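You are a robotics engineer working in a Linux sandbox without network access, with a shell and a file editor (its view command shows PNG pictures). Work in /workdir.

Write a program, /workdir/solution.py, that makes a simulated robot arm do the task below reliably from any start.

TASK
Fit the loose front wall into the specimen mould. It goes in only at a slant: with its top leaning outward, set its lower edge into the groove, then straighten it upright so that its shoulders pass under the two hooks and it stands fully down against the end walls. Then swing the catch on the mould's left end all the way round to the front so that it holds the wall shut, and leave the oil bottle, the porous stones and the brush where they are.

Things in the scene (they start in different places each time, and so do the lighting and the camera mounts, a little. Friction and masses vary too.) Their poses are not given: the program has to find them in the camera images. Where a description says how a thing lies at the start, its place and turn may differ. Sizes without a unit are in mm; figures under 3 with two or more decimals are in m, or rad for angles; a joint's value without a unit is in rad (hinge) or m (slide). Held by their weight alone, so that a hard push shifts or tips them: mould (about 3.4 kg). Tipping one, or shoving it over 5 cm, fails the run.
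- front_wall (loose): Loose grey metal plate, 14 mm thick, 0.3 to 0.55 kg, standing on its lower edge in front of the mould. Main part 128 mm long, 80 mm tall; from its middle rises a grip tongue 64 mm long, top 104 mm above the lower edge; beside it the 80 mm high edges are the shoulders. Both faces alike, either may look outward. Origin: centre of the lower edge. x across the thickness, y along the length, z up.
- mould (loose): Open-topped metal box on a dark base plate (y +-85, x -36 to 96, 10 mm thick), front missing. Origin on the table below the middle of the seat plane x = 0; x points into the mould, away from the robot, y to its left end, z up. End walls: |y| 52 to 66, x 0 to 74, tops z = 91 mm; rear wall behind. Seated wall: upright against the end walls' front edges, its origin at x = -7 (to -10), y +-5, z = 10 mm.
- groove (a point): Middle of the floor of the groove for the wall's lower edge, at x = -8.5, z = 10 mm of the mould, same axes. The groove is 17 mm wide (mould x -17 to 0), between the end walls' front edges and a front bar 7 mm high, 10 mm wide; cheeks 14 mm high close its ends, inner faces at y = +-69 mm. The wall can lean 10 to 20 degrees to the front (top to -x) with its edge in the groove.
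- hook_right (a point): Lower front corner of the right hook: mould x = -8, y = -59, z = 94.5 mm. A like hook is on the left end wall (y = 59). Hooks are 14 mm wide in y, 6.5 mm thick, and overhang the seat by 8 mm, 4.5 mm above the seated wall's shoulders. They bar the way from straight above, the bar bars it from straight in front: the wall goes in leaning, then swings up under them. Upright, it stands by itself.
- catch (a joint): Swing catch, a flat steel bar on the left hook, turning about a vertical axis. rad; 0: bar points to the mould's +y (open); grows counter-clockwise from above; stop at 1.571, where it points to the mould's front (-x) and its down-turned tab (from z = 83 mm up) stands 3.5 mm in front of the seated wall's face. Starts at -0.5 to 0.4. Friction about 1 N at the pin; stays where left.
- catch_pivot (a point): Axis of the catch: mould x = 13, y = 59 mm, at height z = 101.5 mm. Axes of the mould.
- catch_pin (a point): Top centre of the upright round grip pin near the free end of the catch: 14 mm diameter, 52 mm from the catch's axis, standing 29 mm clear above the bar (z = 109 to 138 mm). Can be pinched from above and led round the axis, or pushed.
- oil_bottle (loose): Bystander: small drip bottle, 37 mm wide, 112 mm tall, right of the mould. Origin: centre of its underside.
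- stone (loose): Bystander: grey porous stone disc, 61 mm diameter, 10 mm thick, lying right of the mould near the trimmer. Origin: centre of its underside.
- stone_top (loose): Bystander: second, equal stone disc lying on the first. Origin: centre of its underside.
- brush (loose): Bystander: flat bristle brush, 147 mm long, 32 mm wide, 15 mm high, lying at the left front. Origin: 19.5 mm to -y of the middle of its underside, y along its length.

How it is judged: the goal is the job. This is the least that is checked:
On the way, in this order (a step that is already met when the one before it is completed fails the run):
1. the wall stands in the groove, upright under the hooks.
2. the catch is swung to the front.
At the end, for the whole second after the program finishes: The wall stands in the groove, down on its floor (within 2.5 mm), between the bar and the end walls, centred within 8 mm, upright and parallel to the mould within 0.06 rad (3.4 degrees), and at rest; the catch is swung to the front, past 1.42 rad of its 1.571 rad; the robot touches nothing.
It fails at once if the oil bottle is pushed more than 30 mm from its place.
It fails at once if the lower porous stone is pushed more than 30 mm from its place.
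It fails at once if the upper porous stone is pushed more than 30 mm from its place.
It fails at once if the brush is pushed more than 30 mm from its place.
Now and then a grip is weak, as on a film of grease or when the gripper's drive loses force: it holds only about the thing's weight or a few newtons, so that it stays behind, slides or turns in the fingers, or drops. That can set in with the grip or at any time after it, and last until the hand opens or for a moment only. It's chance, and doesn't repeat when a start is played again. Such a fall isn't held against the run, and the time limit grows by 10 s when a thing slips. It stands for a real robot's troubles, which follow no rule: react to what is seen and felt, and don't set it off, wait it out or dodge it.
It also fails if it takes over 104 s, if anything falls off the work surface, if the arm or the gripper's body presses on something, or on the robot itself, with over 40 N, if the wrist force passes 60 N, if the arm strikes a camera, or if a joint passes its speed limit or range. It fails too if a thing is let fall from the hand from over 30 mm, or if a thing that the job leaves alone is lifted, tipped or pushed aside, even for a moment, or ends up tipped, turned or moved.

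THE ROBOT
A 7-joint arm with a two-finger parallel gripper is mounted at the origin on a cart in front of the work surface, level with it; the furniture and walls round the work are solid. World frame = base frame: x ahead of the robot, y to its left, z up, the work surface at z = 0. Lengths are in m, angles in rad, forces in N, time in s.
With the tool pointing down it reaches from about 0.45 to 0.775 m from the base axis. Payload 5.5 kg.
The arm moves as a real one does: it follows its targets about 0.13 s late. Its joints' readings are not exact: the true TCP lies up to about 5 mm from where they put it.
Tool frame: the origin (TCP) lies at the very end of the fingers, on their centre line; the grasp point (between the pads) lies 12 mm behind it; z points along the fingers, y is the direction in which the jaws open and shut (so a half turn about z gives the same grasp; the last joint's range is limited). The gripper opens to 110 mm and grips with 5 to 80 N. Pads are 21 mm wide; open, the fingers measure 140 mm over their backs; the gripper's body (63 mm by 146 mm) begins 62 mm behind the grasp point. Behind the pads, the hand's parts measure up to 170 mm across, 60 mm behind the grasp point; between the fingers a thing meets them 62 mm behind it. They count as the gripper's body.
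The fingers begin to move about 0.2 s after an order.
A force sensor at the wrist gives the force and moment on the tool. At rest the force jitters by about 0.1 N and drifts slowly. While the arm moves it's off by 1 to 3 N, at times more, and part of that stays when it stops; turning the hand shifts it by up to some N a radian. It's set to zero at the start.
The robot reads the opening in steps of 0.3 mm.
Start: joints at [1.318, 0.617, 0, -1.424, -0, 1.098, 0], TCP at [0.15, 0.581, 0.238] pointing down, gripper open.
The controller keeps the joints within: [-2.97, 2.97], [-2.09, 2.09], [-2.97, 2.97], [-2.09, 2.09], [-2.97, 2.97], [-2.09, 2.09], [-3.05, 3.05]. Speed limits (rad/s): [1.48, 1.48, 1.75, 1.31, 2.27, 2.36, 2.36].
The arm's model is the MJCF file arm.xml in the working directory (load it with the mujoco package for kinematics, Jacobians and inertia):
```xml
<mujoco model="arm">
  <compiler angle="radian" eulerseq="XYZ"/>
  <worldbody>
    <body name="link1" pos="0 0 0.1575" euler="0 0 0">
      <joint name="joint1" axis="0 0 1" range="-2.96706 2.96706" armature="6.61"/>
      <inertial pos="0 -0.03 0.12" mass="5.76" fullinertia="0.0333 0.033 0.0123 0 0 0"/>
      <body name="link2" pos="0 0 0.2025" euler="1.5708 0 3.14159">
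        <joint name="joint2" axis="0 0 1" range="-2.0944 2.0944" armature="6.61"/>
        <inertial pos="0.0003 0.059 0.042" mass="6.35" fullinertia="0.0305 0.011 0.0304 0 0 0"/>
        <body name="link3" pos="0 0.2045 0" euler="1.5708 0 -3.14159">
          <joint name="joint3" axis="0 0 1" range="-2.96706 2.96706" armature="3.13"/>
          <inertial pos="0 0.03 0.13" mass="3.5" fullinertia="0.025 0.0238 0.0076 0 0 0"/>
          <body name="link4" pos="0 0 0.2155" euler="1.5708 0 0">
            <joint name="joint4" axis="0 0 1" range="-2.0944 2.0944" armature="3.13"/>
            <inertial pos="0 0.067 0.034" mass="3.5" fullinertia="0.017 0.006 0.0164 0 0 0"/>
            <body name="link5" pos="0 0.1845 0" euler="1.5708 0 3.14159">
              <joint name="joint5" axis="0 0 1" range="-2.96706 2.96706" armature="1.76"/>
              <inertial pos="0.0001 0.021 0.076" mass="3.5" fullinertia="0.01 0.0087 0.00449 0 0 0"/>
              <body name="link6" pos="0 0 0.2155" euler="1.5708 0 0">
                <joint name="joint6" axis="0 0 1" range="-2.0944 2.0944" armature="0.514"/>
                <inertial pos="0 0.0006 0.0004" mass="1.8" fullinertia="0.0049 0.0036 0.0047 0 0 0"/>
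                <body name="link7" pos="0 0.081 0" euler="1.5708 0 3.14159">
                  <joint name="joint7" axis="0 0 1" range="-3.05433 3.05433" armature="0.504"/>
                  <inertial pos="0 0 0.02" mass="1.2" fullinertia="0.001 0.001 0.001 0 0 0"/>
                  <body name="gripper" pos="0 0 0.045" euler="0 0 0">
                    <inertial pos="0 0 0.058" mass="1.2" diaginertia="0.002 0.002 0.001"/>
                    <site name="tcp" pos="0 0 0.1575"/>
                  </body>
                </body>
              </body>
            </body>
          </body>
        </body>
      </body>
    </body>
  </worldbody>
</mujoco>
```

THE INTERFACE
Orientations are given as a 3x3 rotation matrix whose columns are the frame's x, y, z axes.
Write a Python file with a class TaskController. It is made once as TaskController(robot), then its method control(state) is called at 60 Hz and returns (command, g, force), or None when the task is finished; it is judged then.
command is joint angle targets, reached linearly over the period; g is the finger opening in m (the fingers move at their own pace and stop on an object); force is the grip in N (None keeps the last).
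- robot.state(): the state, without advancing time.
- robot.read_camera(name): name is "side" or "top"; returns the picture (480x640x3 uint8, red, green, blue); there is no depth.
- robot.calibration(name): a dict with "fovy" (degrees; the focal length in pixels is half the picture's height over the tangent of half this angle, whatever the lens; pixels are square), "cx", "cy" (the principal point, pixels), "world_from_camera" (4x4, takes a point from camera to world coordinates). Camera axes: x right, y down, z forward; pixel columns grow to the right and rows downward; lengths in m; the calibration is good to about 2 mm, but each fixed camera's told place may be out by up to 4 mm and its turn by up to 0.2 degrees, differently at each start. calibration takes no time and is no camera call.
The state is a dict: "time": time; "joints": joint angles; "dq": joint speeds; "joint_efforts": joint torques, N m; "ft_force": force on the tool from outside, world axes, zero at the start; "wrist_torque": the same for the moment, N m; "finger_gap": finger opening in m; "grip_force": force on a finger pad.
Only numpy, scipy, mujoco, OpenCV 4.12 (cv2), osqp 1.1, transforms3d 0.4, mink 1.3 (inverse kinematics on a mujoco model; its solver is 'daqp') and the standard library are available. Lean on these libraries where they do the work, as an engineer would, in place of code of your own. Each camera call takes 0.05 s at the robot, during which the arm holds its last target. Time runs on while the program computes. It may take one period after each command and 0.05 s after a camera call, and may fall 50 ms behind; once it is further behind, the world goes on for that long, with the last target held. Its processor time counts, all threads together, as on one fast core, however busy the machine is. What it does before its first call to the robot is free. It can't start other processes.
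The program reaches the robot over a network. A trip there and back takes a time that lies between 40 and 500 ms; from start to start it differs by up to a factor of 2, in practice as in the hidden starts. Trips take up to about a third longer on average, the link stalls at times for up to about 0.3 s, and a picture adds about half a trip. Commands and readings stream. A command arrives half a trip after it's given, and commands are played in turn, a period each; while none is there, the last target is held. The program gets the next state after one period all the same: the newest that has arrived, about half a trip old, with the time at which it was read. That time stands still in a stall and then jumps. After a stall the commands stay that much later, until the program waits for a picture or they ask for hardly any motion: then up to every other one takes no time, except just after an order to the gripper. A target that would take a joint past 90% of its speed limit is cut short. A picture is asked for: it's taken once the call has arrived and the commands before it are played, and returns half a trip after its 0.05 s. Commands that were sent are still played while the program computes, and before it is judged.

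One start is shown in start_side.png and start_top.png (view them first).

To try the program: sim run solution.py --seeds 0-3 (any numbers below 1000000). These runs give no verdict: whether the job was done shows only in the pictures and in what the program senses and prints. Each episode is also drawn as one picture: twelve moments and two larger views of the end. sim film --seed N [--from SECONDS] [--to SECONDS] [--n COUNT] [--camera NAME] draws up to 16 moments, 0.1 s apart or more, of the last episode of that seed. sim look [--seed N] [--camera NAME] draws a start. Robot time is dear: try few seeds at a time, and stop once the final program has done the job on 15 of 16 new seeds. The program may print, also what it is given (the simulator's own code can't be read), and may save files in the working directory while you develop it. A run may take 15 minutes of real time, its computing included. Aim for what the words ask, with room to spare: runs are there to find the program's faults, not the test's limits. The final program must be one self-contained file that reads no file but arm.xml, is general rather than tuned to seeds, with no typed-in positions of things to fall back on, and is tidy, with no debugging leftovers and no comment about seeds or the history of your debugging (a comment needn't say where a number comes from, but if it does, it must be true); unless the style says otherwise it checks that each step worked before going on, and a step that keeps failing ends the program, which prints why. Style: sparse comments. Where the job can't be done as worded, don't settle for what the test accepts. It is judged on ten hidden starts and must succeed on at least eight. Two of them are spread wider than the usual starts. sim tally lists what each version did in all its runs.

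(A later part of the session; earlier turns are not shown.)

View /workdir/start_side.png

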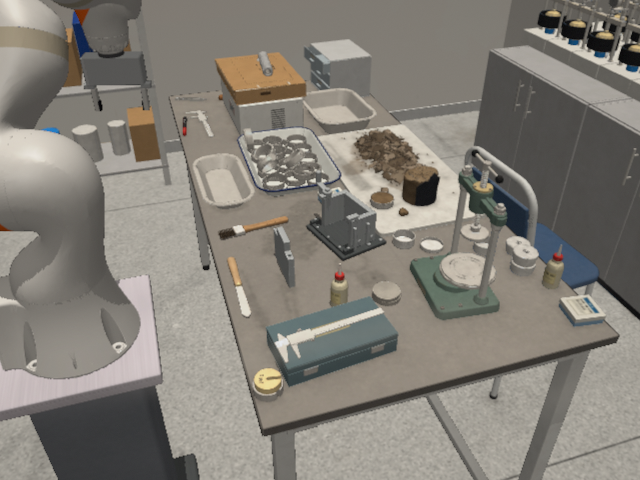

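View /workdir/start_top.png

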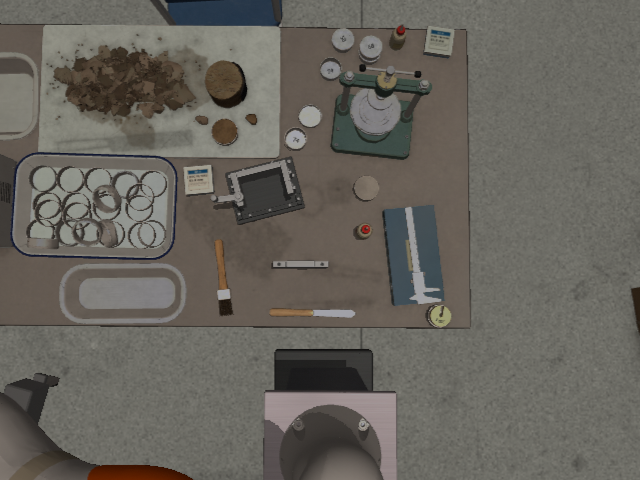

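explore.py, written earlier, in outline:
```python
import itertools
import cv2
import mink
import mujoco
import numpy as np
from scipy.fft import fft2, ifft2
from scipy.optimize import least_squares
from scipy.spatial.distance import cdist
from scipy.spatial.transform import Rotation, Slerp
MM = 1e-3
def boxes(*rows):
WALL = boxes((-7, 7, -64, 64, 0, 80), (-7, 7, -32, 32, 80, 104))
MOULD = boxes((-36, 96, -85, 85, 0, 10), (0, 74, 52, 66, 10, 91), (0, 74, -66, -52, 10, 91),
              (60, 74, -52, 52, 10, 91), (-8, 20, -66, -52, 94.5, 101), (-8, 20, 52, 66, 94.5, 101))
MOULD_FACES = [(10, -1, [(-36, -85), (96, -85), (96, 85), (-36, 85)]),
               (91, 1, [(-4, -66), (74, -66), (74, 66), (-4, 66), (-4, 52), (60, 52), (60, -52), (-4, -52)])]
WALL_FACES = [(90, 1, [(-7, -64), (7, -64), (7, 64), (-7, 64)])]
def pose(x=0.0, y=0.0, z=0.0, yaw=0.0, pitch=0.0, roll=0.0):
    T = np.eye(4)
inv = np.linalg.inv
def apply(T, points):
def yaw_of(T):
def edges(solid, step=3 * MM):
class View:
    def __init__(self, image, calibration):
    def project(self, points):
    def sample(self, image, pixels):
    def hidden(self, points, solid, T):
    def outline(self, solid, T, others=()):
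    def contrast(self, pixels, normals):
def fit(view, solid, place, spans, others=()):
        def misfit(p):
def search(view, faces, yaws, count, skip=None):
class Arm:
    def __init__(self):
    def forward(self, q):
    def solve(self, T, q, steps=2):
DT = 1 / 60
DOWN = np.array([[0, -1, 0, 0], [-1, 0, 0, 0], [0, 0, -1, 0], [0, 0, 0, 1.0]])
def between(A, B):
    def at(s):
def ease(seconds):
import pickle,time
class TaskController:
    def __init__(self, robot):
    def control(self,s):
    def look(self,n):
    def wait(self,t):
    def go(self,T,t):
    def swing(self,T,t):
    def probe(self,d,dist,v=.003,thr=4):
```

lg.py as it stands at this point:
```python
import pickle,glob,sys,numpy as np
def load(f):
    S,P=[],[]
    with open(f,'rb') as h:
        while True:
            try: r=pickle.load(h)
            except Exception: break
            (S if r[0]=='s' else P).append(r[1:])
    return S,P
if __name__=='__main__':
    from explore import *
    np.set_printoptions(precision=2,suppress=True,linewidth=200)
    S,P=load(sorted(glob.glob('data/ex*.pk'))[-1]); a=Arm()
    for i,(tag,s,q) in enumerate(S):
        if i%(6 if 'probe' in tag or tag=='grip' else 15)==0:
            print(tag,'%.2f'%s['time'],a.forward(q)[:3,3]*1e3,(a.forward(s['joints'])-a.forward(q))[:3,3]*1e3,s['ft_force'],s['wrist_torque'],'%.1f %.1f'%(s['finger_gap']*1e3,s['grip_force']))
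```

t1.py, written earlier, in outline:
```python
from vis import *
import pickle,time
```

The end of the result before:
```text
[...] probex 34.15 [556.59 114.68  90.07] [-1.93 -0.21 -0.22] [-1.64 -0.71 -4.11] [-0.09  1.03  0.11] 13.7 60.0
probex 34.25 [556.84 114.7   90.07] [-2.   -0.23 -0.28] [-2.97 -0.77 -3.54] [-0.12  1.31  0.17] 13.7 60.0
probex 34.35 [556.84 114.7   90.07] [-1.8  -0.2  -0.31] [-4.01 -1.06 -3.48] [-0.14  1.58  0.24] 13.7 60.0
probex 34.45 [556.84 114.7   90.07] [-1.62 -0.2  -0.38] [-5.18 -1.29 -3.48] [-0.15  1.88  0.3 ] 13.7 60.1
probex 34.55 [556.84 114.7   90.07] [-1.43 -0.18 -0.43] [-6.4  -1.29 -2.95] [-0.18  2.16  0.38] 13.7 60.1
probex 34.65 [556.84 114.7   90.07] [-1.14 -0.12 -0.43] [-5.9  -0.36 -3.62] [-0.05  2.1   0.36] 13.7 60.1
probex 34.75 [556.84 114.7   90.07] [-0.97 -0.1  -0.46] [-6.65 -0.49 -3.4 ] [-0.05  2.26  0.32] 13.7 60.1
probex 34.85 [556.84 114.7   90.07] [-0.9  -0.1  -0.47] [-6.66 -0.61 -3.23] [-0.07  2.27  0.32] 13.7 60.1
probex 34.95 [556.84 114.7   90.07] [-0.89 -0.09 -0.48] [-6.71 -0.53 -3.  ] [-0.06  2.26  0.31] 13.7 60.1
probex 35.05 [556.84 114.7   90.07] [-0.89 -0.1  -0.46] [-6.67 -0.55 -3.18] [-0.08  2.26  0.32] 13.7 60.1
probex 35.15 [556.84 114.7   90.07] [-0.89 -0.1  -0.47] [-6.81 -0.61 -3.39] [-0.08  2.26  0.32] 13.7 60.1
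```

```bash
cd /workdir; cat > t3.py <<'E'
from explore import *
from lg import load
import glob
from t1 import draw
S,P=load(sorted(glob.glob('data/ex*.pk'))[-1]); a=Arm()
def hand(g):
    g=g/MM/2
    return boxes((-31.5,31.5,-73,73,-147,-74),(-10.5,10.5,g,g+15,-74,0),(-10.5,10.5,-g-15,-g,-74,0))
ims=[]
for tag,n,im,c,s,q in P[2:]:
    if n=='top' and tag!='cal': continue
    v=View(im,c); T=a.forward(s['joints']); print(tag,n)
    ims.append(draw(v,[(hand(s['finger_gap']),T)] if tag=='hover' else [],apply(T,[0,0,-.05 if tag in('cal','hover') else -.01]),5,(48,56)))
cv2.imwrite('pics/z.png',np.vstack([np.hstack(ims[:4]),np.hstack((ims[4:]+ims)[:4])]))
E
python t3.py
```

View /workdir/pics/z.png

```text
cal top
cal side
hover side
grip side
lift side
lean side
probex side
```

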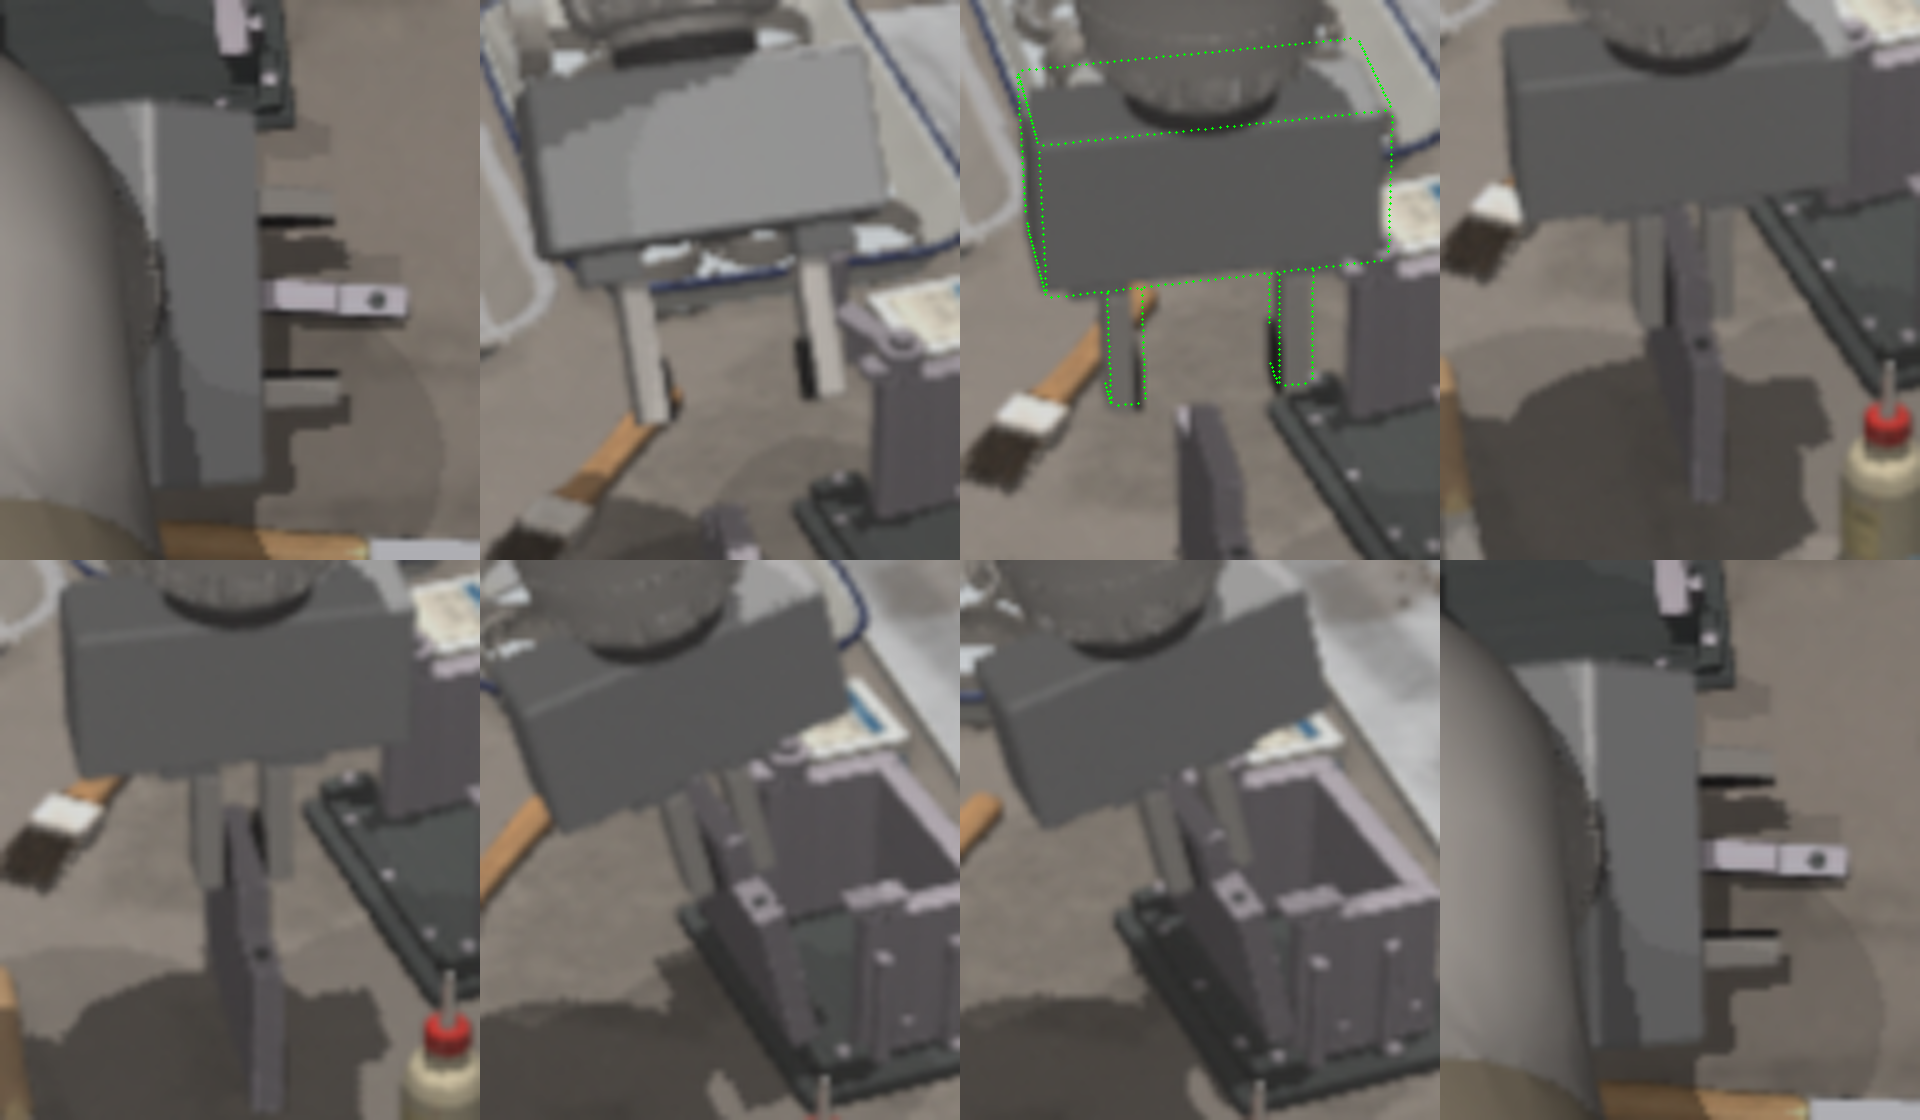

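```bash
cd /workdir; cat > ex2.py <<'E'

class TaskController(TaskController):
    def run(self):
        self.gap=.06
        for k,T in enumerate([pose(.5,.05,.2,roll=-.8),pose(.5,.05,.2,roll=-.6),pose(.5,.05,.2,roll=.8),pose(.55,.05,.2,pitch=-.7),pose(.55,.05,.2,yaw=-1.3),pose(.5,.05,.2)]):
            self.tag='h%d'%k
            yield from self.swing(T@DOWN,2.4 if k in(0,2) else 1.6 if k>1 else .6); yield from self.wait(.5)
            self.look('top'); self.look('side')
E
cat vis.py arm.py ex1.py ex2.py > explore2.py; sim run explore2.py --seeds 12
cat > t4.py <<'E'
from explore import *
from lg import load
import glob
from t1 import draw
S,P=load(sorted(glob.glob('data/ex*.pk'))[-1]); a=Arm()
ims=[]
for tag,n,im,c,s,q in P:
    v=View(im,c); T=a.forward(s['joints']); print(tag,n,np.abs(s['joints']-q).max())
    ims.append(draw(v,[],apply(T,[0,0,-.06]),4,(40,55)))
cv2.imwrite('pics/z.png',np.vstack([np.hstack(ims[::2]),np.hstack(ims[1::2])]))
E
python t4.py
```

View /workdir/pics/z.png

```text
seed 12: ran (20.12 s)
  peaks (forces smoothed over 0.04 s; joint_speed as a share of its limit): {'wrist_N': 2.79, 'joint_speed': 0.79}
seed 12 drawn, picture: /workdir/pics/film_15_12.png
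1 run
h0 top 2.4068094231610715e-05
h0 side 1.674506283311228e-05
h1 top 8.294351246163068e-06
h1 side 1.3315838647942613e-05
h2 top 1.3206019775502398e-05
h2 side 1.4634307457739304e-05
h3 top 2.6629485232465555e-05
h3 side 1.4261557163705585e-05
h4 top 8.285099194260681e-06
h4 side 1.3722375594049652e-05
h5 top 7.56980988869671e-06
h5 side 1.2402617743045852e-05
```

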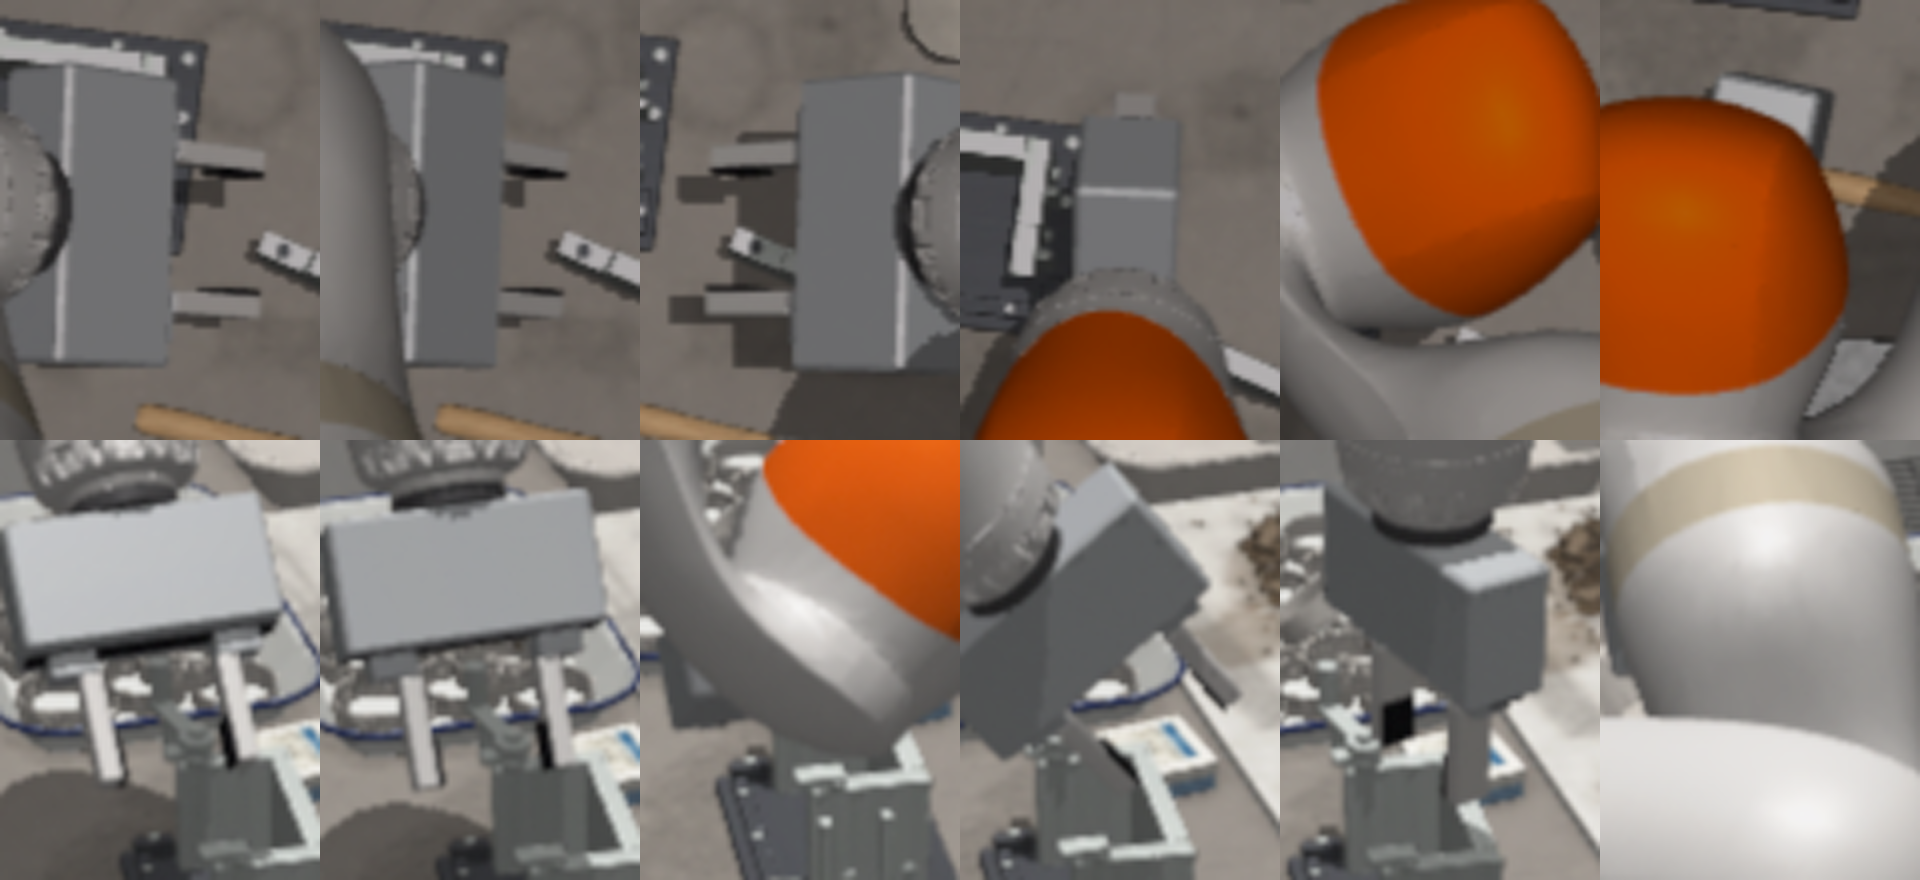

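```bash
cd /workdir; cat > t5.py <<'E'
from explore import *
from lg import load
import glob
from t1 import draw
np.set_printoptions(precision=2,suppress=True,linewidth=200)
S,P=load(sorted(glob.glob('data/ex*.pk'))[-1]); a=Arm()
print([p[5] for p in P[::2]])
use=[(View(im,c),a.forward(s['joints']),n) for tag,n,im,c,s,q in P if (tag,n) in [('h0','top'),('h1','top'),('h2','top'),('h3','top'),('h0','side'),('h1','side'),('h3','side'),('h4','side')]]
def hand(d,g=30):
    bx,by,z0,z1,fx,fi,fo,pl,fz=d
    return boxes((-bx,bx,-by,by,z0,z1),(-fx,fx,g+fi,g+fo,-62,fz),(-fx,fx,-g-fo,-g-fi,-62,fz),(-10.5,10.5,g,g+fi,-pl,0),(-10.5,10.5,-g-fi,-g,-pl,0))
d=np.array([25,73,-147,-75,10,3.5,15,24,0.])
off={}
wide=np.arange(-12,12.1,1.5)*MM
for v,T,n in use:
    pl=lambda p:pose(*(v.T[:3,:2]@p))@T
    p,sc=fit(v,hand(d),pl,[wide,wide]); print(n,p*1e3,sc); off.setdefault(n,p)
x=np.r_[d,off['top']*1e3,off['side']*1e3]
def pix(x,v,T,n,bi,fr):
    H=hand(x[:9]); pts=H[bi,:,0]+fr*(H[bi,:,1]-H[bi,:,0])
    return v.project(apply(pose(*(v.T[:3,:2]@(x[9:11] if n=='top' else x[11:])*MM))@T,pts))
for it in range(8):
    obs=[];H=hand(x[:9])
    for v,T,n in use:
        T2=pose(*(v.T[:3,:2]@(x[9:11] if n=='top' else x[11:])*MM))@T
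        pts,nr=v.outline(H,T2)
        bi=((pts[:,None]>=H[...,0]-1e-6)&(pts[:,None]<=H[...,1]+1e-6)).all(2).argmax(1)
        fr=(pts-H[bi,:,0])/(H[bi,:,1]-H[bi,:,0]); px=pix(x,v,T,n,bi,fr); sh=np.linspace(-2,2,41)
        c=v.contrast(px[:,None]+sh[:,None]*nr[:,None],nr)
        peak=(c[:,1:-1]>c[:,:-2])&(c[:,1:-1]>=c[:,2:])&(c[:,1:-1]>.2)
        m=peak*c[:,1:-1]*np.exp(-.5*(sh[1:-1]/1.)**2)
        obs.append((v,T,n,bi,fr,px+sh[1:-1][m.argmax(1)][:,None]*nr,nr,peak.any(1)))
    f=lambda x:np.concatenate([ok*((pix(x,v,T,n,bi,fr)-g)*nr).sum(1) for v,T,n,bi,fr,g,nr,ok in obs])
    x=least_squares(f,x,loss='cauchy',f_scale=.3).x; print(x)
ims=[]
for v,T,n in use:
    pl=lambda p:pose(*(v.T[:3,:2]@p))@T
    p,sc=fit(v,hand(x[:9]),pl,[wide,wide]); print(n,p*1e3,sc)
    ims.append(draw(v,[(hand(x[:9]),pl(p))],apply(T,[0,0,-.06]),6,(40,48)))
cv2.imwrite('pics/z.png',np.vstack([np.hstack(ims[:4]),np.hstack(ims[4:])]))
E
python t5.py
```

View /workdir/pics/z.png

```text
[array([ 0.47,  0.71,  0.  , -1.63, -0.72,  1.31, -0.72]), array([ 0.4 ,  0.62,  0.  , -1.68, -0.6 ,  1.17, -0.84]), array([-0.3 ,  0.65,  0.  , -1.75,  0.83,  1.19, -2.38]), array([ 0.14,  0.41, -0.  , -2.08,  1.47, -0.09, -2.93]), array([-0.29,  0.63,  0.54, -1.62,  2.77, -1.  , -3.04]), array([-0.55,  1.67,  2.04, -2.07,  1.66, -2.08, -3.04])]
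top [-2.04  0.59] 0.6389776357827476
side [-4.22  1.5 ] 0.6770538243626062
top [-2.24  0.64] 0.5991902834008097
side [-4.29  2.04] 0.7411764705882353
top [2.21 1.21] 0.603125
top [1.74 2.02] 0.39634146341463417
side [-4.    4.69] 0.5452127659574468
side [-6.79  4.07] 0.5311720698254364
[  25.12   72.6  -146.93  -76.18   11.95    2.89   14.49   26.08   -0.36   -1.81    0.89   -4.46    2.76]
[  25.12   72.54 -146.74  -76.69   12.05    2.82   14.35   26.72   -0.76   -1.56    0.94   -4.55    3.26]
[  25.3    72.53 -146.36  -77.1    12.15    2.84   14.34   26.91   -1.14   -1.24    1.     -4.52    3.61]
[  25.17   72.52 -145.89  -77.18   12.12    2.85   14.26   27.38   -1.23   -0.83    0.98   -4.57    3.68]
[  25.03   72.47 -145.25  -77.15   12.03    2.82   14.24   27.08   -1.25   -0.23    1.02   -4.66    3.56]
[  24.89   72.46 -145.03  -77.2    12.05    2.81   14.26   27.18   -1.24    0.03    1.04   -4.65    3.56]
[  24.84   72.44 -144.92  -77.16   12.02    2.8    14.25   27.19   -1.22    0.09    1.06   -4.68    3.57]
[  24.81   72.44 -144.92  -77.18   12.05    2.82   14.25   27.2    -1.29    0.11    1.07   -4.67    3.6 ]
top [0.26 0.8 ] 0.762214983713355
side [-4.49  3.3 ] 0.7044854881266491
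top [-0.03  0.75] 0.6583333333333333
side [-4.4   3.99] 0.7366946778711485
top [-0.08  1.33] 0.692063492063492
top [1.68 1.13] 0.4875
side [-4.86  3.27] 0.6490765171503958
side [-5.67  3.63] 0.583547557840617
```

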